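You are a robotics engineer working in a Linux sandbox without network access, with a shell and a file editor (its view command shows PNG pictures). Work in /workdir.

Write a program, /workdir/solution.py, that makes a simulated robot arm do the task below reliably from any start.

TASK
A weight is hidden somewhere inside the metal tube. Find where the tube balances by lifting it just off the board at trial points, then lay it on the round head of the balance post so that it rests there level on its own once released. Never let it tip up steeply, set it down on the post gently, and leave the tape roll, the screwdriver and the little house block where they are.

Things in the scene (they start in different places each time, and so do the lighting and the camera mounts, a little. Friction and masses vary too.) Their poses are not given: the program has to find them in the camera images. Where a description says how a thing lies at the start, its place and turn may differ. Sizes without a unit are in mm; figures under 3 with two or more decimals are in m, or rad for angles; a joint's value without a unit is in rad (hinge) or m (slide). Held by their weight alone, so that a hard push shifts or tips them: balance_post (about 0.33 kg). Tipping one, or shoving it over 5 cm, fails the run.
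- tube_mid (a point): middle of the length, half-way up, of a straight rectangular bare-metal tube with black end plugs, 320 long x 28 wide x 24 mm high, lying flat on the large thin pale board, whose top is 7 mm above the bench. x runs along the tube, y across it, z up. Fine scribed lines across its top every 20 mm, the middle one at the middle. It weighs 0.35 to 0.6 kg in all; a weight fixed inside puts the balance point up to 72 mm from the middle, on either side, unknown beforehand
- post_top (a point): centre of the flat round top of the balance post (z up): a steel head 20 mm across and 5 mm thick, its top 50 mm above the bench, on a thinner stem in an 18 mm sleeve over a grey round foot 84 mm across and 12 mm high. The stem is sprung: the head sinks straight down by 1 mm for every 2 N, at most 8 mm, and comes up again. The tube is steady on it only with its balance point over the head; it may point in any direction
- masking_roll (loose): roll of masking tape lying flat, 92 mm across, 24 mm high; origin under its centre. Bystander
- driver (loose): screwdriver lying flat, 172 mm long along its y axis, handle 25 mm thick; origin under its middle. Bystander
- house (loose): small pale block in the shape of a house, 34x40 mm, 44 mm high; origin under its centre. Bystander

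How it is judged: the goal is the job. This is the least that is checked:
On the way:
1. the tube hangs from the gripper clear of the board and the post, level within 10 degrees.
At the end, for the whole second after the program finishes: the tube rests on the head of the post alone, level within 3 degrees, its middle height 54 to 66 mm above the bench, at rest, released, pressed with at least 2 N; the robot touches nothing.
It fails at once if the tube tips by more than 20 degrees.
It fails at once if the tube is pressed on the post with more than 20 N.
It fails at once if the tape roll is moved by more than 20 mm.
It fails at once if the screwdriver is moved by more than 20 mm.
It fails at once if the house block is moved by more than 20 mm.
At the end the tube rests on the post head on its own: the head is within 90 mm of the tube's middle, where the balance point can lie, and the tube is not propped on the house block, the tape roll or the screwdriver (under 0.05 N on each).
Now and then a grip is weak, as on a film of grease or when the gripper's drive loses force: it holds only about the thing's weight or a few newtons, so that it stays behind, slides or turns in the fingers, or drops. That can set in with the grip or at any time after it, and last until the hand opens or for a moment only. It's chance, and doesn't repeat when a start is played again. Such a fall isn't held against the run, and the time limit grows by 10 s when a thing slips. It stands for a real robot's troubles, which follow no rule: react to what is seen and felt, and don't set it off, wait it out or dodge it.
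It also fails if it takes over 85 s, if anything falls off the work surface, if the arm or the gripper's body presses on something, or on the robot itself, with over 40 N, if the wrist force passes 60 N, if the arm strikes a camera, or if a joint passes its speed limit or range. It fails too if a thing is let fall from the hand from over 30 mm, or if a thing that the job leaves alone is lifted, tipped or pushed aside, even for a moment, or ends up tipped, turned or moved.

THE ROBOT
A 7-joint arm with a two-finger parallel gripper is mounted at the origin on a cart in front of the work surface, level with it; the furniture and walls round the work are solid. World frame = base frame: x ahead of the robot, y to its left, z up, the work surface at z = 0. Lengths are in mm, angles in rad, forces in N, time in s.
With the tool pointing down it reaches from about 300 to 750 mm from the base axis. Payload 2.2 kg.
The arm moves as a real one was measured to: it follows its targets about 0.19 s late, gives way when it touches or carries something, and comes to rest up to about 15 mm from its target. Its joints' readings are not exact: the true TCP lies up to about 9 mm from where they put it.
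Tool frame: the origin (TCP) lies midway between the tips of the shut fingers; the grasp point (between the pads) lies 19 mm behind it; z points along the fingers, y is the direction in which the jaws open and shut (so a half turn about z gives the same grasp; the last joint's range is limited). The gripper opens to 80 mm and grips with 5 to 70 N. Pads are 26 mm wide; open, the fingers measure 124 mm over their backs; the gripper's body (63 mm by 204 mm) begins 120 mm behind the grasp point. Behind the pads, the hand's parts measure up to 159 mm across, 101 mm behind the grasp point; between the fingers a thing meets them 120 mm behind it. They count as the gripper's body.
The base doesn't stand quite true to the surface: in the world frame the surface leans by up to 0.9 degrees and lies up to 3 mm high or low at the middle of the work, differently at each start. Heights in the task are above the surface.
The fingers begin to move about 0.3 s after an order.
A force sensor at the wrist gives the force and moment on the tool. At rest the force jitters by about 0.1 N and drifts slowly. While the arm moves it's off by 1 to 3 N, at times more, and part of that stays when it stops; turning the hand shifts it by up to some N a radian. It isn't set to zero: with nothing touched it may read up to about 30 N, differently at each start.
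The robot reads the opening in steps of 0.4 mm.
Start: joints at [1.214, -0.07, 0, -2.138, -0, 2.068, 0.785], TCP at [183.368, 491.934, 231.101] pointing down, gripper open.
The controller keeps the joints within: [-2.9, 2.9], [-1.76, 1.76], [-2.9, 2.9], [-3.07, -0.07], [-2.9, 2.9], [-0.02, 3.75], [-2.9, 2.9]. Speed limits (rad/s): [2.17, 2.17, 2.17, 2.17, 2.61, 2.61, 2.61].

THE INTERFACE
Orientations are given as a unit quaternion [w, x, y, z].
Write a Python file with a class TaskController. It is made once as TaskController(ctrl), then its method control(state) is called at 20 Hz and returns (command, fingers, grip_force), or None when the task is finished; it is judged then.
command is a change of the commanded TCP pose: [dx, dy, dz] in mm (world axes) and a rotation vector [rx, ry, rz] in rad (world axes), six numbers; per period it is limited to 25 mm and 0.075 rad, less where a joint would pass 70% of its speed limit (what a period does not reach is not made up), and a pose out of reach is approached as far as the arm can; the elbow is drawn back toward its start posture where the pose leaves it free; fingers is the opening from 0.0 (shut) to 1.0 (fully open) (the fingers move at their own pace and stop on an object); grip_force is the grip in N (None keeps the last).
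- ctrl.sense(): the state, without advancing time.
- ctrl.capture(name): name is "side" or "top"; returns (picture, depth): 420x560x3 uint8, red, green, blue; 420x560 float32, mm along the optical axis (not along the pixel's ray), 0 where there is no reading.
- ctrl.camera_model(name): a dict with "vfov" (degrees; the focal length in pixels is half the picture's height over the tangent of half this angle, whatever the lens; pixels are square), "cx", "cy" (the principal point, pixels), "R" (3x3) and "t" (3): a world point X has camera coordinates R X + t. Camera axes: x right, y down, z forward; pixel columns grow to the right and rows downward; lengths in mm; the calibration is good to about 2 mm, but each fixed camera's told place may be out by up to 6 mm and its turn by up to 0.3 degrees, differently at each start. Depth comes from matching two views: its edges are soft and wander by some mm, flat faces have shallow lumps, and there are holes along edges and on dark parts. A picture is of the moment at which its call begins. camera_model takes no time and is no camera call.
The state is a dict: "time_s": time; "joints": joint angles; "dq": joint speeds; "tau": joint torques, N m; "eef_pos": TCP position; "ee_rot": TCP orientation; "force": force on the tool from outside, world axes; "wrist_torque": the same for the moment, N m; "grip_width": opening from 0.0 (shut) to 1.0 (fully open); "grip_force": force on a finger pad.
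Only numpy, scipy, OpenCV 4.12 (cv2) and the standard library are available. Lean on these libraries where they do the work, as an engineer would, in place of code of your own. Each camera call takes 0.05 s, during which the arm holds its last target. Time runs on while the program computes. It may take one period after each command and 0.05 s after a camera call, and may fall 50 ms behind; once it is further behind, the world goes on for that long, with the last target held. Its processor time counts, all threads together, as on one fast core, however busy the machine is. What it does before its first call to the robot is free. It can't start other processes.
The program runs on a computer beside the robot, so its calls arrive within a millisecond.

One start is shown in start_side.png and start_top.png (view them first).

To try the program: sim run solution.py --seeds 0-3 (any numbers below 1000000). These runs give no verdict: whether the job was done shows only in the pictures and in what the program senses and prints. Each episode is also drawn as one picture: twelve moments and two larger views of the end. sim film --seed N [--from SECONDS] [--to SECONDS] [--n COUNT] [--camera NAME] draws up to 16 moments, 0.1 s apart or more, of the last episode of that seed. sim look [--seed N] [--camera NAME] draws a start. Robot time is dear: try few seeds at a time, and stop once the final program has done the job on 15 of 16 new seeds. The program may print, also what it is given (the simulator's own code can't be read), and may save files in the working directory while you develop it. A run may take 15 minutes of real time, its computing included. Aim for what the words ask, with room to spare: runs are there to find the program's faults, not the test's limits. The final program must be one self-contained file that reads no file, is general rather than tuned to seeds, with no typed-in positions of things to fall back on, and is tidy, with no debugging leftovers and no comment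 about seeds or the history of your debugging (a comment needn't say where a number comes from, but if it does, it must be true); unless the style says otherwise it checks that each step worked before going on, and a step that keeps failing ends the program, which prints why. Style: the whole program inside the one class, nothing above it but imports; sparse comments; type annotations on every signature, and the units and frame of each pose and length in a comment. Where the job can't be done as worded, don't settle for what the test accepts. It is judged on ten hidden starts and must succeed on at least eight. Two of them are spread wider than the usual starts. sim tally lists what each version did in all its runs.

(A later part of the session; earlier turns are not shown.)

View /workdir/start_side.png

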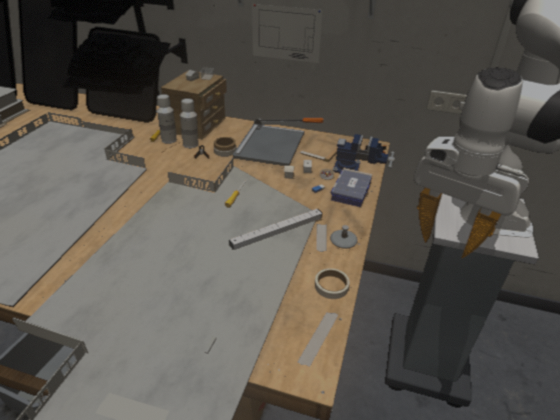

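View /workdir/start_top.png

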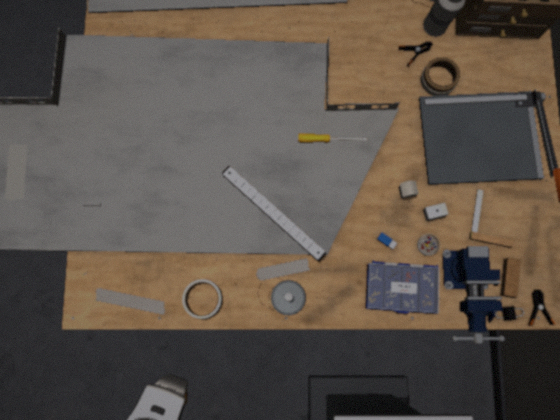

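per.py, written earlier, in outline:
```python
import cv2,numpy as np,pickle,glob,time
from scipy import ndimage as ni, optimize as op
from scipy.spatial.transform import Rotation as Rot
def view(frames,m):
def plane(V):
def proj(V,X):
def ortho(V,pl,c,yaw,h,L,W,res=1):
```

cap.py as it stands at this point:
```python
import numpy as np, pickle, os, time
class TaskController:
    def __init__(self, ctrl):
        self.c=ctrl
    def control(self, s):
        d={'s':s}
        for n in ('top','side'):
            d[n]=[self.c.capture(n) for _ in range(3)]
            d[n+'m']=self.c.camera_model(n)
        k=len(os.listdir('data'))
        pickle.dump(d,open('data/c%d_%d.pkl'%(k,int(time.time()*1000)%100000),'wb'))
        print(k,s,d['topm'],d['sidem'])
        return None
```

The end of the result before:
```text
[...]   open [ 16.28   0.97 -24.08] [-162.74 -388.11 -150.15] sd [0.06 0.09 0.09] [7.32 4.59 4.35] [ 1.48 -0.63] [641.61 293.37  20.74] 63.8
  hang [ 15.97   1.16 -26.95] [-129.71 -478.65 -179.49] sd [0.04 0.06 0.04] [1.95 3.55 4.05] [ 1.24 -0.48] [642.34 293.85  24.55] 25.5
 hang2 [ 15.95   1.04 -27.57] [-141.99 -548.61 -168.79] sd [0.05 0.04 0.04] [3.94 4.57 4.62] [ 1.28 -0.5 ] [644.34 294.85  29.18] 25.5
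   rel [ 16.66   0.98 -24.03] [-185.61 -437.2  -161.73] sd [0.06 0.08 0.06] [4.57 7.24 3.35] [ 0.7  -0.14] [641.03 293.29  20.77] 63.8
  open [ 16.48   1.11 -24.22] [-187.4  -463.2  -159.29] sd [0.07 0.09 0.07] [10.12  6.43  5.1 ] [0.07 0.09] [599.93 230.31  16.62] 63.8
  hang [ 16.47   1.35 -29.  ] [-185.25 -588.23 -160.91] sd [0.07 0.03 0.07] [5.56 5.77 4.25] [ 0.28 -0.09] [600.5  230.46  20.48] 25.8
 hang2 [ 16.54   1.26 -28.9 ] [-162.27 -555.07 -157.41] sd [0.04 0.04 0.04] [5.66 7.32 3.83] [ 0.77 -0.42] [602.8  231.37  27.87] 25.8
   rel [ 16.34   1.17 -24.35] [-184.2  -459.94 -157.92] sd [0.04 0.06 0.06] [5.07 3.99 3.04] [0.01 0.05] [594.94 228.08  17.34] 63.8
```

```bash
cd /workdir; cat > v2.py <<'E'
from per import *
rows=[]
for fn in sorted(glob.glob('data/e*')):
    log,caps=pickle.load(open(fn,'rb'))
    for n in ('top','side'):
        r=[]
        for k in ('hang0','hang40','hang-40'):
            V=view(caps[k][n],caps[k][n+'m']); u,v=proj(V,np.array([625,270,40.])).astype(int)
            r.append(cv2.resize(V['im'][v-(55 if n=='side' else 40)-10:v+30,u-75:u+75],None,fx=4,fy=4,interpolation=cv2.INTER_CUBIC))
        rows.append(np.hstack(r))
cv2.imwrite('b.png',np.clip(np.vstack(rows)[...,::-1]*1.4,0,255).astype(np.uint8))
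E
python3 v2.py
```

View /workdir/b.png

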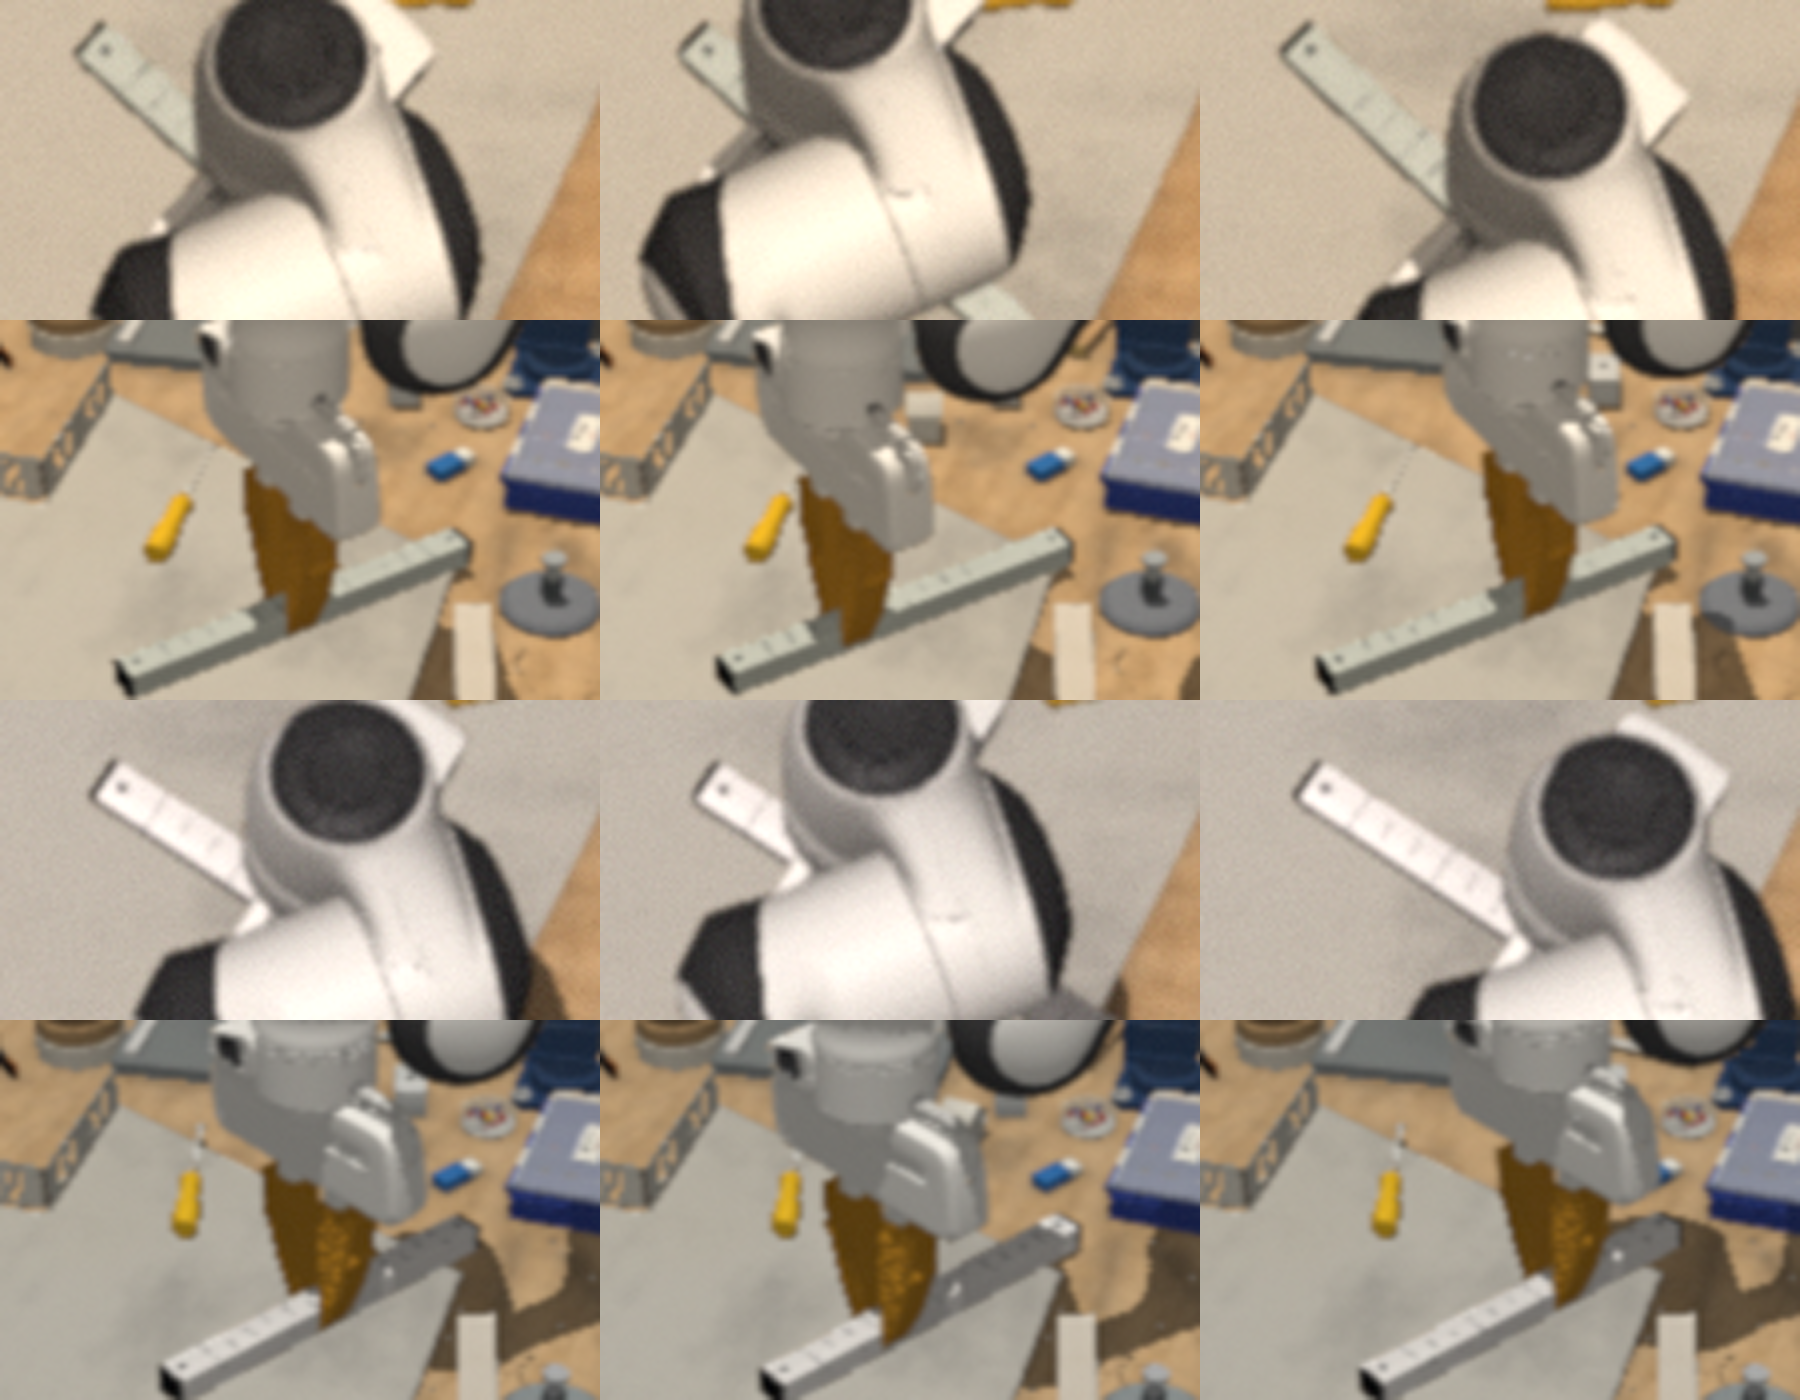

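```bash
cd /workdir; cat > solution.py <<'E'
from collections import deque
from collections.abc import Callable, Generator
from types import SimpleNamespace
from typing import Any

import cv2
import numpy as np
from scipy import ndimage, optimize, spatial, stats
from scipy.spatial.transform import Rotation


class TaskController:
    """Weighs the tube at trial points to find its balance point, then lays that point on the post.

    Lengths are in mm, angles in rad, forces in N, moments in N mm, times in s. Positions are in
    the world frame, either as the joints tell it ("arm") or as the top camera does ("camera").
    A "height" is measured from the bench; a "yaw" is a turn about world z from world x.
    """

    class Setback(Exception):
        """A step did not work; the job starts again from a fresh look."""

    DT = 0.05
    ATTEMPTS = 4
    TRIALS = 5

    # Sizes of the things, mm.
    TUBE_HALF, TUBE_WIDTH, TUBE_HEIGHT = 160.0, 28.0, 24.0
    MARK_FROM_MID, PLUG_FROM_MID = 145.0, 157.0  # along the tube: the dark dot, the plug's edge
    MAX_BALANCE = 72.0  # along the tube, from its middle
    BOARD_HEIGHT = 7.0
    POST_HEIGHT, HEAD_RADIUS, FOOT_HEIGHT, FOOT_RADIUS = 50.0, 10.0, 12.0, 42.0
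    MIN_WEIGHT = 2.9  # N

    # Handling, mm.
    TIP_GAP = 3.0  # finger tips above the tube's underside
    CARRY_HEIGHT, HOVER_HEIGHT = 78.0, 62.0  # of the tube's underside
    BALANCED_WITHIN = 5.0  # along the tube, from the grip
    GRIP_FORCE = 60.0  # N

    # The arm and its wrist sensor.
    SAG = 2.0  # mm of give per N
    STICTION = 6.0  # mm of command lost when the vertical motion reverses
    SERVO_GAIN = 0.17  # per period
    SENSOR_REACH = 280.0  # mm from the wrist sensor down to the held tube
    HAND_MOMENT = 2300.0  # N mm per rad of lean, from the hand's own weight

    # Height map, camera frame: x, y of its first cell and the cell size in mm; cells along x, y.
    MAP_ORIGIN, MAP_CELL, MAP_SHAPE = np.array([100.0, -350.0]), 3.0, (300, 360)

    def __init__(self, ctrl: Any) -> None:
        self.ctrl = ctrl
        self.read(ctrl.sense())
        # TCP poses, arm frame: the start, the one wanted now, and the one last commanded.
        self.park_pos, self.park_yaw = self.pos.copy(), self.yaw_of(self.rot)
        self.ref_pos, self.ref_rot = self.pos.copy(), self.rot
        self.sent_pos, self.sent_rot = self.pos.copy(), self.rot
        self.recent = deque([(self.pos.copy(), self.rot)] * 4, maxlen=4)
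        self.trim = np.zeros(6)  # command minus wanted pose: mm, rotation vector; world axes
        self.servo = np.ones(6)
        self.fingers = 1.0
        self.holding = False
        self.plane = np.zeros(3)  # bench, camera frame: z = plane . (x, y, 1)
        self.z_offset: float | None = None  # arm z minus camera z, mm
        self.weight: float | None = None  # N, at the last trial
        self.balance = 0.0  # mm along the tube from its middle, towards its yaw
        self.steps = self.job()

    def control(self, state: dict) -> tuple[np.ndarray, float, float] | None:
        self.read(state)
        try:
            next(self.steps)
        except StopIteration:
            return None
        # The arm follows late, so its error is taken against an earlier wanted pose.
        due_pos, due_rot = self.recent[0]
        error = np.r_[due_pos - self.pos, (due_rot * self.rot.inv()).as_rotvec()]
        limit = np.repeat([35.0, 0.08], 3)
        self.trim = np.clip(self.trim + self.SERVO_GAIN * self.servo * error, -limit, limit)
        self.recent.append((self.ref_pos.copy(), self.ref_rot))
        pos = self.ref_pos + self.trim[:3]
        rot = Rotation.from_rotvec(self.trim[3:]) * self.ref_rot
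        shift = self.capped(pos - self.sent_pos, 24.0)
        turn = self.capped((rot * self.sent_rot.inv()).as_rotvec(), 0.07)
        self.sent_pos = self.sent_pos + shift
        self.sent_rot = Rotation.from_rotvec(turn) * self.sent_rot
        return np.r_[shift, turn], self.fingers, self.GRIP_FORCE

    def read(self, state: dict) -> None:
        self.pos = np.array(state["eef_pos"], float)  # TCP, arm frame, mm
        self.rot = Rotation.from_quat(state["ee_rot"], scalar_first=True)
        self.force = np.array(state["force"], float)
        self.moment = 1000.0 * np.array(state["wrist_torque"], float)
        self.opening = 80.0 * state["grip_width"]  # mm

    # ---- The job ----

    def job(self) -> Generator:
        home = None
        for _ in range(self.ATTEMPTS):
            try:
                scene = self.survey(home.yaw if home is None and False else self.tube_yaw)
            except self.Setback as why:
                print(why)
        yield

E
cat > part2.txt <<'E'
    # ---- The job ----

    def job(self) -> Generator:
        home = None
        for attempt in range(self.ATTEMPTS + 1):
            try:
                view = self.look(4)
                if home is None:
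                    self.plane = self.fit_bench(view)
                heights = self.height_map(view)
                tube = self.find_tube(heights)
                if home is not None and self.rests_on_post(tube):
                    print("The tube rests level on the post.")
                    return
                if attempt == self.ATTEMPTS:
                    break
                if home is None:
                    home = tube
                elif not self.lies_flat(tube):
                    yield from self.bring_back(tube, home)
                    yield from self.withdraw()
                    view = self.look(4)
                    heights = self.height_map(view)
                    tube = self.find_tube(heights)
                post = self.find_post(view, heights)
                yield from self.straddle(tube)
                overhang = yield from self.find_balance(tube)
                yield from self.place(post, overhang, self.obstacles(heights, tube, post))
            except self.Setback as why:
                print(f"Attempt {attempt + 1}: {why}.")
            yield from self.withdraw()
        print("Giving up: the tube is still not on the post.")

    def straddle(self, tube: SimpleNamespace) -> Generator:
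        """Brings the open fingers down round the tube, at the likeliest balance point."""
        rot = self.hand(tube.yaw, tube.pitch)
        spot = tube.mid + self.balance * self.heading(tube.yaw)  # camera frame, x y
        underside = tube.height + self.balance * np.tan(tube.pitch) - self.TUBE_HEIGHT
        if self.z_offset is None:
            underside = self.BOARD_HEIGHT
        floor = self.arm_point(spot, underside)
        self.fingers = 1.0
        yield from self.move(floor + [0, 0, 85], rot, speed=330)
        yield from self.move(floor + [0, 0, 45], speed=120)
        yield from self.settle(2.5, 0.8)
        if self.z_offset is None:
            if not (yield from self.descend(floor[2] - 20, 2.0, slow_below=floor[2] + 16)):
                raise self.Setback("the fingers did not find the board")
            if self.pos[2] > floor[2] + 17:
                raise self.Setback("the fingers landed on something")
            self.z_offset = self.pos[2] - floor[2]
        elif not (yield from self.descend(floor[2] + self.TIP_GAP, 2.0, slow_below=floor[2] + 10)):
            return
        elif self.pos[2] > floor[2] + 12:
            raise self.Setback("the fingers landed on something")
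        self.trim[2] += 2.0 * self.SAG + self.STICTION
        yield from self.move(self.ref_pos + [0, 0, self.TIP_GAP], speed=30)

    def find_balance(self, tube: SimpleNamespace) -> Generator:
        """Lifts at trial points until two lifts agree, and ends with the tube hanging.

        Returns the balance point's offset from the grip, mm along the tube.
        """
        along = self.heading(tube.yaw)
        grip = self.ref_pos.copy()  # TCP at the trial point, arm frame
        foreseen = None  # balance point according to the last trial, arm frame, x y
        for _ in range(self.TRIALS):
            yield from self.settle(1.0, 1.0)
            empty = yield from self.weigh()
            yield from self.grasp()
            gripped_at = self.pos[:2].copy()
            weight, offset = yield from self.trial_lift(grip, along, empty)
            agrees = self.weight is not None and abs(weight - self.weight) < 0.5
            if weight < self.MIN_WEIGHT:
                print("The tube stayed behind; gripping again.")
                offset, weight = 0.0, None
            else:
                self.weight = weight
                print(f"Trial lift: {weight:.2f} N, balance point {offset:+.1f} mm from the grip.")
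                if agrees and abs(offset) < self.BALANCED_WITHIN:
                    if foreseen is not None:
                        earlier = (foreseen - gripped_at) @ along
                        offset += 0.3 * np.clip(earlier - offset, -4.0, 4.0)
                    self.balance += offset
                    return offset
            yield from self.set_down(grip[2], empty.force[2])
            released_at = self.pos[:2].copy()
            yield from self.release()
            step = np.clip(self.balance + offset, -self.MAX_BALANCE - 12, self.MAX_BALANCE + 12) - self.balance
            self.balance += step
            foreseen = None if weight is None else released_at + offset * along
            target = released_at + step * along
            grip = np.r_[target, grip[2] + self.plane[:2] @ (target - grip[:2])]
            if abs(step) > 15:
                yield from self.move(grip + [0, 0, 4], speed=70)
            yield from self.move(grip, speed=40)
        raise self.Setback("the trial lifts did not agree")

    def trial_lift(self, grip: np.ndarray, along: np.ndarray, empty: SimpleNamespace) -> Generator:
        """Lifts the tube just clear from TCP position grip (arm frame).

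        Returns its weight and the balance point's offset from the grip, mm along the tube.
        """
        across = np.array([-along[1], along[0], 0.0])
        self.trim[2] += self.SAG * (self.weight or 4.0)
        yield from self.move(grip + [0, 0, 11], speed=22)
        yield from self.wait(0.3)
        # Off balance the tube droops in the soft pads, and its heavy end needs more lift to clear.
        for _ in range(2):
            lift = min(9.0 + abs((self.moment - empty.moment) @ across) / 22.0, 26.0)
            if grip[2] + lift > self.ref_pos[2] + 1.5:
                yield from self.move(grip + [0, 0, lift], speed=25)
                yield from self.wait(0.2)
        yield from self.settle(1.5, 0.8)
        loaded = yield from self.weigh()
        weight = empty.force[2] - loaded.force[2]
        moment = (loaded.moment - empty.moment) @ across - self.HAND_MOMENT * (loaded.lean - empty.lean) @ along
        return weight, moment / max(weight, 1.0) - self.SENSOR_REACH * loaded.lean @ along

    def place(self, post: np.ndarray, overhang: float, obstacles: np.ndarray) -> Generator:
        """Lays the balance point, overhang mm along the tube from the grip, on post (camera x y)."""
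        end, first_yaw, last_yaw = self.plan_turn(post, obstacles)
        yield from self.move(self.arm_point(self.ref_pos[:2], self.CARRY_HEIGHT + self.TIP_GAP), speed=110)
        yield from self.move(self.arm_point(post, self.CARRY_HEIGHT + self.TIP_GAP), self.hand(first_yaw), speed=190)
        hover = self.arm_point(post, self.HOVER_HEIGHT + self.TIP_GAP)
        yield from self.wait(0.2)
        if (yield from self.descend(hover[2], 2.5)):
            raise self.Setback("the tube met something above the post")

        # As the hand turns, the tube's end mark circles the true TCP and so shows the camera where it is.
        sightings = []
        for yaw in np.linspace(first_yaw, last_yaw, 4):
            yield from self.move(hover, self.hand(yaw))
            yield from self.settle(1.5, 0.5)
            sightings += self.sight_mark(end)
        for _ in range(3):
            shift = self.camera_shift(sightings)
            target = post - shift - overhang * self.heading(last_yaw)
            if np.linalg.norm(target - self.pos[:2]) < 1.2:
                break
            yield from self.move(np.r_[target, hover[2]], speed=40)
            yield from self.settle(0.8, 1.2)
            sightings += self.sight_mark(end)
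        if np.linalg.norm(target - self.pos[:2]) > 4.0:
            raise self.Setback("the tube could not be lined up with the post")

        hanging = yield from self.weigh()
        seat = self.arm_point(post, self.POST_HEIGHT + self.TIP_GAP)[2]
        if not (yield from self.descend(seat - 14, 0.9 * self.weight, speed=9.0)):
            raise self.Setback("the tube did not meet the post")
        yield from self.wait(0.3)
        borne = (yield from self.weigh()).force[2] - hanging.force[2]
        if borne < 0.5 * self.weight:
            raise self.Setback("the post does not bear the tube")
        yield from self.release()

    def bring_back(self, tube: SimpleNamespace, home: SimpleNamespace) -> Generator:
        """Returns a fallen tube to where it first lay on the board."""
        yield from self.straddle(tube)
        yield from self.grasp()
        self.trim[2] += self.SAG * (self.weight or 4.0)
        yield from self.move(self.arm_point(self.ref_pos[:2], self.CARRY_HEIGHT + 15), self.hand(tube.yaw), speed=80)
        yield from self.lay_on_board(home)

    def lay_on_board(self, home: SimpleNamespace) -> Generator:
        """Carries the held tube to its first place and sets it down."""
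        spot = home.mid + self.balance * self.heading(home.yaw)  # camera frame, x y
        yield from self.move(np.r_[spot, self.ref_pos[2]], self.hand(home.yaw), speed=190)
        floor = self.arm_point(spot, self.BOARD_HEIGHT)
        yield from self.move(floor + [0, 0, 35], speed=110)
        yield from self.wait(0.3)
        yield from self.descend(floor[2] - 3, self.weight or 4.0)
        yield from self.release()

    def withdraw(self) -> Generator:
        """Lets go and moves the arm out of the camera's view."""
        yield from self.release()
        yield from self.move(self.ref_pos + [0, 0, 35], speed=70)
        yield from self.move(np.r_[self.ref_pos[:2], max(self.ref_pos[2], 170.0)], speed=220)
        yield from self.move(self.park_pos, self.hand(self.park_yaw), speed=380, turn_speed=1.2)
        yield from self.wait(0.2)

    def rests_on_post(self, tube: SimpleNamespace) -> bool:
        return abs(tube.pitch) < np.radians(3) and abs(tube.height - self.TUBE_HEIGHT - self.POST_HEIGHT + 3) < 8

    def lies_flat(self, tube: SimpleNamespace) -> bool:
        return abs(tube.pitch) < np.radians(1.5) and tube.height < self.TUBE_HEIGHT + self.BOARD_HEIGHT + 6

    # ---- Motion ----

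    def tick(self) -> Generator:
        yield
        if self.holding and self.opening < 15:
            self.holding = False
            raise self.Setback("the tube slipped out of the fingers")

    def wait(self, seconds: float) -> Generator:
        for _ in range(round(seconds / self.DT)):
            yield from self.tick()

    def move(self, pos: np.ndarray, rot: Rotation | None = None, speed: float = 100.0,
             turn_speed: float = 0.65) -> Generator:
        """Moves the TCP straight to pos (arm frame) at a mean speed in mm/s and rad/s."""
        from_pos, from_rot = self.ref_pos.copy(), self.ref_rot
        turn = np.zeros(3) if rot is None else (rot * from_rot.inv()).as_rotvec()
        seconds = max(np.linalg.norm(pos - from_pos) / speed, np.linalg.norm(turn) / turn_speed, 0.15)
        for phase in np.linspace(0, np.pi, int(np.ceil(seconds / self.DT)) + 1)[1:]:
            share = (1 - np.cos(phase)) / 2
            self.ref_pos = from_pos + share * (pos - from_pos)
            self.ref_rot = Rotation.from_rotvec(share * turn) * from_rot
            yield from self.tick()

    def settle(self, tolerance: float, patience: float) -> Generator:
        """Waits, at most patience s more than the lag, until the TCP is within tolerance mm."""
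        yield from self.wait(0.3)
        for _ in range(round(patience / self.DT)):
            if (np.linalg.norm(self.pos - self.ref_pos) < tolerance
                    and (self.rot * self.ref_rot.inv()).magnitude() < 0.004 * tolerance):
                return
            yield from self.tick()

    def descend(self, lowest: float, push: float, speed: float = 25.0, slow_below: float = -np.inf,
                zero: float | None = None) -> Generator:
        """Lowers the TCP to z = lowest (arm frame) or until pushed up by push N; says if it was."""
        zero = self.force[2] if zero is None else zero
        try:
            while self.pos[2] > lowest + 1.0:
                felt = self.force[2] - zero
                if felt > push or self.ref_pos[2] < lowest - 25:
                    self.hold_here()
                    return True
                self.servo[2] = float(felt < 1.0)
                if self.ref_pos[2] > lowest or felt >= 1.0:
                    pace = 0.6 * speed if self.ref_pos[2] < slow_below else speed
                    self.ref_pos[2] -= pace * self.DT
                yield from self.tick()
            self.hold_here()
            return False
        finally:
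            self.servo[2] = 1.0

    def hold_here(self) -> None:
        """Makes the present z the wanted one without changing the command."""
        self.trim[2] += self.ref_pos[2] - self.pos[2]
        self.ref_pos[2] = self.pos[2]
        for pos, _ in self.recent:
            pos[2] = self.pos[2]

    def set_down(self, grip_z: float, empty_force: float) -> Generator:
        """Lowers the tube until the board bears it; it was gripped at z = grip_z (arm frame)."""
        yield from self.descend(grip_z - 2.0, empty_force - self.force[2] - 0.7, speed=22.0)

    def weigh(self) -> Generator:
        """Holds the command still and averages the wrist's readings and the hand's lean (x y, rad)."""
        rows = []
        self.servo[:] = 0.0
        try:
            yield from self.wait(0.15)
            for _ in range(8):
                yield from self.tick()
                rows.append(np.r_[self.force, self.moment, self.rot.apply([0, 0, 1])[:2]])
        finally:
            self.servo[:] = 1.0
        mean = np.mean(rows, axis=0)
        return SimpleNamespace(force=mean[:3], moment=mean[3:6], lean=mean[6:])

    def grasp(self) -> Generator:
        self.fingers = 0.0
        self.servo[:] = 0.0
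        widths = deque(maxlen=3)
        for _ in range(50):
            yield from self.tick()
            widths.append(self.opening)
            if self.opening < 45 and np.ptp(widths) < 0.3:
                break
        self.servo[:] = 1.0
        if not 20 < self.opening < self.TUBE_WIDTH + 4:
            raise self.Setback(f"the fingers closed to {self.opening:.0f} mm, not on the tube")
        self.holding = True

    def release(self) -> Generator:
        self.holding = False
        self.fingers = 0.7
        self.servo[:] = 0.0
        for _ in range(40):
            if self.opening > 48:
                break
            yield from self.tick()
        self.servo[:] = 1.0

    # ---- Planning ----

    def obstacles(self, heights: np.ndarray, tube: SimpleNamespace, post: np.ndarray) -> np.ndarray:
        """Rows of x, y (camera frame) and height of what stands up, bar the tube, post and hand."""
        cells = np.argwhere(heights > 20)
        spots = self.MAP_ORIGIN + self.MAP_CELL * cells
        along, across = self.to_local(spots - tube.mid, tube.yaw).T
        keep = (abs(along) > self.TUBE_HALF + 12) | (abs(across) > self.TUBE_WIDTH)
        keep &= np.linalg.norm(spots - post, axis=1) > self.FOOT_RADIUS
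        keep &= np.linalg.norm(spots - self.park_pos[:2], axis=1) > 170
        return np.c_[spots, heights[tuple(cells.T)]][keep]

    def plan_turn(self, post: np.ndarray, obstacles: np.ndarray) -> tuple[float, float, float]:
        """Picks the tube end to watch (+1 or -1) and the hand's first and last yaw over the post."""
        far_away = np.full((1, 2), 1e4)
        low, tall = (spatial.KDTree(np.r_[obstacles[obstacles[:, 2] > height, :2], far_away])
                     for height in (self.POST_HEIGHT - 16, self.HOVER_HEIGHT - 8))
        stations = np.linspace(-self.TUBE_HALF, self.TUBE_HALF, 33)[:, None] - self.balance
        start, start_yaw = self.ref_pos[:2], self.yaw_of(self.ref_rot)
        bearing = np.arctan2(post[1], post[0])

        def crowding(tree: spatial.KDTree, spot: np.ndarray, yaw: float) -> float:
            gap = tree.query(spot + stations * self.heading(yaw), distance_upper_bound=45.0)[0].min()
            return max(45.0 - gap, 0.0)

        plans = []
        for end in (1.0, -1.0):
            if self.TUBE_HALF - end * self.balance < 140:
                continue
            for first in start_yaw + np.radians(np.arange(-150, 151, 10)):
                for last in first + np.radians([-60, 60]):
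                    yaws = np.array([first, last])
                    # The watched end must stay out from under the forearm, the last joint within its range.
                    pointing = np.angle(end * np.exp(1j * (yaws - bearing)), deg=True)
                    joint = np.pi / 4 + bearing - yaws
                    if pointing.min() < -115 or pointing.max() > 85 or abs(joint).max() > 2.6:
                        continue
                    shares = np.linspace(0, 1, 7)
                    route = [(start + s * (post - start), start_yaw + s * (first - start_yaw)) for s in shares]
                    route += [(post, first + s * (last - first)) for s in shares]
                    cost = abs(first - start_yaw) + 0.2 * crowding(low, post, last)
                    cost += 0.4 * max(crowding(tall, *pose) for pose in route)
                    plans.append((cost, end, first, last))
        if not plans:
            raise self.Setback("there is no way to turn the tube over the post")
        return min(plans)[1:]

    # ---- Vision ----

    def look(self, frames: int) -> SimpleNamespace:
        """Averaged top camera picture, with each pixel's point in the camera's world frame."""
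        pictures, depths = zip(*(self.ctrl.capture("top") for _ in range(frames)))
        model = self.ctrl.camera_model("top")
        seen = np.count_nonzero(depths, axis=0)
        depth = np.sum(depths, axis=0) / np.maximum(seen, 1)
        focal = depth.shape[0] / 2 / np.tan(np.radians(model["vfov"]) / 2)
        matrix = np.array([[focal, 0, model["cx"]], [0, focal, model["cy"]], [0, 0, 1]])
        rot, shift = np.asarray(model["R"]), np.asarray(model["t"])
        rows, cols = np.indices(depth.shape)
        rays = np.dstack([(cols - model["cx"]) / focal, (rows - model["cy"]) / focal, np.ones(depth.shape)])
        return SimpleNamespace(picture=np.mean(pictures, axis=0, dtype=np.float32), valid=seen > 0,
                               points=(rays * depth[..., None] - shift) @ rot,
                               projection=matrix @ np.c_[rot, shift])

    def sample(self, view: SimpleNamespace, spots: np.ndarray, height: float) -> np.ndarray:
        """The colours seen at a grid of spots (camera frame, x y) at a height."""
        z = self.bench_z(spots) + height
        pixels = np.dstack([spots, z, np.ones_like(z)]) @ view.projection.T
        pixels = (pixels[..., :2] / pixels[..., 2:]).astype(np.float32)
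        return cv2.remap(view.picture, pixels, None, cv2.INTER_CUBIC, borderMode=cv2.BORDER_REPLICATE)

    def fit_bench(self, view: SimpleNamespace) -> np.ndarray:
        """The bench's plane, from its bare wood and the grey board within the arm's reach."""
        x, y, z = np.moveaxis(view.points, -1, 0)
        near = view.valid & (x > 250) & (np.hypot(x, y) < 950) & (abs(z) < 30)
        points, colours = view.points[near][::11], view.picture[near][::11]
        warmth = (colours[:, 0] - colours[:, 2]) / (colours.sum(axis=1) + 1)
        wood = cv2.threshold(np.clip(500 * warmth + 64, 0, 255).astype(np.uint8), 0, 1, cv2.THRESH_OTSU)[1].ravel()
        level = points[:, 2] - self.BOARD_HEIGHT * (wood == 0)

        def misfit(plane: np.ndarray) -> np.ndarray:
            return points[:, :2] @ plane[:2] + plane[2] - level

        return optimize.least_squares(misfit, np.zeros(3), loss="cauchy", f_scale=2.0, x_scale="jac").x

    def height_map(self, view: SimpleNamespace) -> np.ndarray:
        """Heights over a grid in the camera frame; zero beyond the bench."""
        points = view.points[view.valid]
        edges = [self.MAP_ORIGIN[i] + self.MAP_CELL * (np.arange(self.MAP_SHAPE[i] + 1) - 0.5) for i in (0, 1)]
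        height = np.maximum(points[:, 2] - self.bench_z(points[:, :2]), 0.0)
        grid = stats.binned_statistic_2d(points[:, 0], points[:, 1], height, "mean", edges).statistic
        gap, nearest = ndimage.distance_transform_edt(np.isnan(grid), return_indices=True)
        return cv2.medianBlur(np.where(gap < 4, grid[tuple(nearest)], 0.0).astype(np.float32), 3)

    def within_reach(self) -> np.ndarray:
        x, y = self.MAP_ORIGIN[:, None, None] + self.MAP_CELL * np.indices(self.MAP_SHAPE)
        return (np.hypot(x, y) > 280) & (np.hypot(x, y) < 830) & (x > 220)

    def find_tube(self, heights: np.ndarray) -> SimpleNamespace:
        """The tube's middle (camera frame, x y), its top's height there, its yaw and upward pitch."""
        ridges = cv2.morphologyEx(heights, cv2.MORPH_TOPHAT, cv2.getStructuringElement(cv2.MORPH_ELLIPSE, (19, 19)))
        ridges = np.clip((ridges - 7) / 10, 0, 1) * (heights < 160).astype(np.float32)
        offsets = self.MAP_CELL * np.moveaxis(np.mgrid[-62:63, -62:63], 0, -1)
        reachable = self.within_reach()
        best = (-np.inf, (0, 0), 0.0)
        for yaw in self.tube_yaw + np.radians(np.arange(-90, 90, 4)):
            along, across = np.moveaxis(abs(self.to_local(offsets, yaw)), -1, 0)
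            bar = (along < self.TUBE_HALF) & (across < 11)
            rim = (along < self.TUBE_HALF + 22) & (across < 38) & ((across > 23) | (along > self.TUBE_HALF + 5))
            score = cv2.filter2D(ridges, -1, bar / bar.sum() - rim / rim.sum(), borderType=cv2.BORDER_CONSTANT)
            score *= reachable
            best = max(best, (score.max(), np.unravel_index(score.argmax(), score.shape), yaw))
        score, cell, yaw = best
        if score < 0.6:
            raise self.Setback("the tube is not to be seen")
        mid = self.MAP_ORIGIN + self.MAP_CELL * np.array(cell)

        cells = np.argwhere(ridges > 0.6)
        spots = self.MAP_ORIGIN + self.MAP_CELL * cells
        for _ in range(2):
            along, across = self.to_local(spots - mid, yaw).T
            on_tube = (abs(along) < self.TUBE_HALF + 8) & (abs(across) < 22)
            slope, side = np.polyfit(along[on_tube], across[on_tube], 1)
            mid = mid + self.to_local(np.array([np.percentile(along[on_tube], [2, 98]).mean(), side]), -yaw)
            yaw += np.arctan(slope)
        stations = np.linspace(-140, 140, 57)
        spine = (mid + stations[:, None] * self.heading(yaw) - self.MAP_ORIGIN) / self.MAP_CELL
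        top = stats.siegelslopes(ndimage.map_coordinates(heights, spine.T, order=1), stations)
        self.tube_yaw = yaw
        return SimpleNamespace(mid=mid, yaw=yaw, height=top.intercept, pitch=np.arctan(top.slope))

    def find_post(self, view: SimpleNamespace, heights: np.ndarray) -> np.ndarray:
        """The centre of the post's head, camera frame, x y."""
        radius = self.MAP_CELL * np.hypot(*np.mgrid[-18:19, -18:19])
        shape = np.select([radius < self.HEAD_RADIUS, radius < self.FOOT_RADIUS], [self.POST_HEIGHT, self.FOOT_HEIGHT])
        shape = ndimage.gaussian_filter(shape, 1.6).astype(np.float32)
        score = cv2.matchTemplate(np.pad(heights, 18), shape, cv2.TM_CCOEFF_NORMED, mask=np.uint8(radius < 55))
        peak = ndimage.maximum_filter(heights, 5)
        score = np.nan_to_num(score, posinf=0.0) * (self.within_reach() & (peak > 25) & (peak < 65))
        peaks = np.argwhere((score == ndimage.maximum_filter(score, 15)) & (score > 0.5))

        # Of the peaks shaped like the post, the true one has the foot's and the head's round edges.
        angles = np.linspace(0, 2 * np.pi, 60, endpoint=False)
        rays = np.c_[np.cos(angles), np.sin(angles)]

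        def edge(centre: np.ndarray, rim: float, height: float) -> float:
            inner, outer = self.sample(view, centre + np.array([rim - 2.5, rim + 2.5])[:, None, None] * rays, height)
            return float(np.sqrt(np.linalg.norm(inner - outer, axis=1) / (inner + outer + 1).mean(axis=1)).mean())

        def blur(centre: np.ndarray) -> float:
            return -edge(centre, self.FOOT_RADIUS, 0.75 * self.FOOT_HEIGHT) - edge(centre, self.HEAD_RADIUS, self.POST_HEIGHT)

        fits = []
        for cell in sorted(map(tuple, peaks), key=score.__getitem__)[-4:]:
            guess = self.MAP_ORIGIN + self.MAP_CELL * np.array(cell)
            fit = optimize.brute(blur, [(c - 9, c + 9) for c in guess], Ns=10, full_output=True)
            fits.append((score[cell] - fit[1], *fit[0]))
        if not fits:
            raise self.Setback("the post is not to be seen")
        return np.array(max(fits)[1:])

    def sight_mark(self, end: float) -> list[np.ndarray]:
        """Looks for the dot near one end of the held tube.

        Returns at most one row: its x y in the camera frame less the TCP's in the arm frame, and the hand's yaw.
        """
        self.read(self.ctrl.sense())
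        view = self.look(2)
        yaw = self.yaw_of(self.rot)
        outward = yaw if end > 0 else yaw + np.pi
        expected = self.pos[:2] + (self.MARK_FROM_MID - end * self.balance) * self.heading(outward)
        height = self.pos[2] - self.arm_point(self.pos[:2], 0.0)[2] - self.TIP_GAP + self.TUBE_HEIGHT
        step = 0.5  # mm per cell of the patch
        local = step * np.moveaxis(np.mgrid[-110:111, -90:91], 0, -1)
        patch = np.log(np.maximum(self.sample(view, expected + self.to_local(local, -outward), height).mean(axis=2), 0) + 20)

        along, across = step * np.mgrid[-30:31, -20:21]
        dark = (np.hypot(along, across) < 2.8) | (along > self.PLUG_FROM_MID - self.MARK_FROM_MID)
        template = ndimage.gaussian_filter(-dark.astype(np.float32), 1.8 / step)
        match = cv2.matchTemplate(patch, template, cv2.TM_CCOEFF_NORMED)
        spot = -ndimage.gaussian_laplace(-patch, 2.2 / step)[30:-30, 20:-20]
        cell = np.unravel_index(np.argmax(np.maximum(match, 0) ** 4 * spot), match.shape)
        if match[cell] < 0.7:
            return []
        found = expected + self.to_local(local[30:-30, 20:-20][cell], -outward)
        return [np.r_[found - self.pos[:2], yaw]]

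    def camera_shift(self, sightings: list[np.ndarray]) -> np.ndarray:
        """The TCP's x y in the camera frame less that in the arm frame: the centre of the mark's circle."""
        rows = np.reshape(sightings, (-1, 3))
        while len(rows) >= 3 and np.ptp(np.unwrap(rows[:, 2])) > 0.6:
            model = np.c_[np.ones(len(rows)), np.exp(1j * rows[:, 2])]
            marks = rows[:, 0] + 1j * rows[:, 1]
            fit = np.linalg.lstsq(model, marks, rcond=None)[0]
            misfit = abs(model @ fit - marks)
            if misfit.max() < 2.0:
                return np.array([fit[0].real, fit[0].imag])
            rows = np.delete(rows, misfit.argmax(), axis=0)
        raise self.Setback("the tube's end could not be followed in the picture")

    # ---- Geometry ----

    def bench_z(self, spots: np.ndarray) -> np.ndarray:
        return spots @ self.plane[:2] + self.plane[2]

    def arm_point(self, spot: np.ndarray, height: float) -> np.ndarray:
        """The point, arm frame, at a height above spot (x y)."""
        return np.r_[spot, self.bench_z(spot) + height + (self.z_offset or 0.0)]

    @staticmethod
    def hand(yaw: float, pitch: float = 0.0) -> Rotation:
        """Fingers down, jaws across a tube of that yaw and upward pitch."""
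        return Rotation.from_euler("xyz", [np.pi, -pitch, yaw])

    @staticmethod
    def yaw_of(rot: Rotation) -> float:
        x, y, _ = rot.apply([1, 0, 0])
        return float(np.arctan2(y, x))

    @staticmethod
    def heading(yaw: float) -> np.ndarray:
        return np.array([np.cos(yaw), np.sin(yaw)])

    @staticmethod
    def to_local(offsets: np.ndarray, yaw: float) -> np.ndarray:
        """World x y offsets as offsets along and across the direction yaw."""
        return offsets @ np.array([[np.cos(yaw), -np.sin(yaw)], [np.sin(yaw), np.cos(yaw)]])

    @staticmethod
    def capped(vector: np.ndarray, limit: float) -> np.ndarray:
        return vector * limit / max(np.linalg.norm(vector), limit)
E
python3 - <<'E'
s=open('solution.py').read()
s=s[:s.index('    # ---- The job')]+open('part2.txt').read()
s=s.replace("        self.steps = self.job()","        self.tube_yaw = np.pi / 4  # of the tube's two directions, the one nearer this is used\n        self.steps = self.job()").replace("Callable, ","")
open('solution.py','w').write(s)
E
cat > mkdev.py <<'E'
import sys
s=open('solution.py').read().replace('class TaskController:','class Base:')
s+='''

import pickle,time,os
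np.set_printoptions(precision=2,suppress=True)
class Rec:
    def __init__(s,c): s.c=c; s.caps=[]
    def sense(s): return s.c.sense()
    def camera_model(s,n): s.m=s.c.camera_model(n); return s.m
    def capture(s,n):
        st=s.c.sense(); r=s.c.capture(n); s.caps.append((st,r[0],r[1].astype(np.float16))); return r
class TaskController(Base):
    def __init__(s,c):
        s.log=[]; s.ev=[]; super().__init__(Rec(c))
    def control(s,st):
        g=s.steps; names=[]
        while g is not None: names.append(g.gi_code.co_name); g=g.gi_yieldfrom
        names=[n for n in names if n not in('tick','wait')]
        s.t=st['time_s']
        s.log.append(dict(st,cp=s.sent_pos.copy(),ref=s.ref_pos.copy(),tag=names[-1][:6],stack=names))
        r=super().control(st)
        s.extra(st)
        if r is not None and s.inject(st): r=(r[0],.6,r[2]) 
        if r is None or len(s.log)%300==0:
            pickle.dump((s.log,s.ctrl.caps,s.ctrl.m,s.ev),open('data/r%d.pkl'%abs(s.log[0]['force'][0]*1e4),'wb'))
            if r is None: print('file r%d'%abs(s.log[0]['force'][0]*1e4))
        return r
    def extra(s,st): pass
    def inject(s,st): return False
    def find_tube(s,h):
        r=super().find_tube(h); print('%.1f tube'%s.t,r.mid,'yaw %.1f h %.1f pitch %.1f'%(np.degrees(r.yaw),r.height,np.degrees(r.pitch))); return r
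    def find_post(s,*a):
        r=super().find_post(*a); print('post',r); s.post=r; return r
    def plan_turn(s,*a):
        r=super().plan_turn(*a); print('%.1f plan'%s.t,r[0],np.degrees(r[1:]),'bal %.1f zoff %.1f'%(s.balance,s.z_offset)); return r
    def sight_mark(s,end):
        n=len(s.ctrl.caps); r=super().sight_mark(end); s.ev.append(('mark',n,end,s.balance,s.plane,s.z_offset,r))
        if not r: print('mark missed')
        return r
    def camera_shift(s,si):
        r=super().camera_shift(si); rows=np.array(si); m=(rows[:,0]-r[0]+1j*(rows[:,1]-r[1]))*np.exp(-1j*rows[:,2])
        print('%.1f shift'%s.t,r,'arm',np.round(m.mean(),1),'res',abs(m-m.mean())); return r
    def weigh(s):
        r=yield from super().weigh(); s.ev.append(('weigh',s.t,s.holding,s.pos,s.yaw_of(s.rot),vars(r))); return r
    def release(s):
        if s.holding: print('%.1f release err'%s.t,s.pos-s.ref_pos,'h %.1f'%(s.pos[2]-s.arm_point(s.pos[:2],0)[2]))
        yield from super().release()
'''
if len(sys.argv)>1: s+=open(sys.argv[1]).read()
open('dev.py','w').write(s)
E
cat > off.py <<'E'
import pickle,glob,numpy as np,time,cv2
from solution import TaskController as T
class C:
    def __init__(s,fr,m,st):s.fr=fr;s.m=m;s.st=st;s.i=0
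    def sense(s):return s.st
    def camera_model(s,n):return s.m
    def capture(s,n):s.i+=1;return s.fr[(s.i-1)%len(s.fr)]
if __name__=='__main__':
  for fn in sorted(glob.glob('data/e*')):
    log,caps=pickle.load(open(fn,'rb'));d=caps['start']
    t=T(C(d['top'],d['topm'],log[0]));t0=time.process_time()
    v=t.look(3);t.plane=t.fit_bench(v);h=t.height_map(v);tu=t.find_tube(h);p=t.find_post(v,h);print(t.plane,tu,p,time.process_time()-t0)
    t.ref_pos=np.r_[tu.mid,0];t.ref_rot=t.hand(tu.yaw)
    for b in(-60,0,60):
        t.balance=b;t0=time.process_time();print(t.plan_turn(p,t.obstacles(h,tu,p)),time.process_time()-t0)
    for k,b in(('hang0',0),('hang40',40),('hang-40',-40)):
        st=[l for l in log if l['tag']=='hang'][{0:25,40:55,-40:85}[b]]
        t.ctrl=C(caps[k]['top'],d['topm'],st);t.balance=b;t.z_offset=4;print(t.sight_mark(1))
E
python3 off.py
```

```text
[-1.23711026e-02  8.63552156e-04  7.43297886e+00] namespace(mid=array([636.19752186, 276.4628352 ]), yaw=np.float64(0.8232722647455308), height=np.float64(29.029850085576374), pitch=np.float64(0.004461918466291701)) [433.52784832 209.71588773] 0.35483115899999995
(1.0, np.float64(0.8232722647455308), np.float64(-0.2239252864510668)) 0.013326570000000038
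(1.0, np.float64(0.8232722647455308), np.float64(-0.2239252864510668)) 0.019379515000000014
(-1.0, np.float64(1.6959368907426957), np.float64(2.7431344419392936)) 0.007296496000000152
[array([ 83.97229676, 108.16955846,   0.79356429])]
[array([54.05507798, 77.95061606,  0.79499654])]
[array([108.69100011, 129.16081641,   0.77334754])]
[ 4.16842925e-04  5.59671260e-03 -1.06214645e+00] namespace(mid=array([613.57717557, 259.49397071]), yaw=np.float64(0.9937692329522332), height=np.float64(28.89792346665936), pitch=np.float64(0.0036589595723559905)) [422.63743238 330.05651355] 0.33346699699999993
(1.0, np.float64(0.9937692329522331), np.float64(-0.05342831824436456)) 0.014205721000000171
(1.0, np.float64(0.9937692329522331), np.float64(-0.05342831824436456)) 0.019978215000000077
(-1.0, np.float64(1.8664338589493978), np.float64(2.9136314101459955)) 0.007792826000000197
[array([ 74.20784946, 116.35912117,   0.99221293])]
[array([50.84630408, 82.64322937,  0.993471  ])]
[array([ 94.577321  , 144.90127796,   0.97229568])]
```

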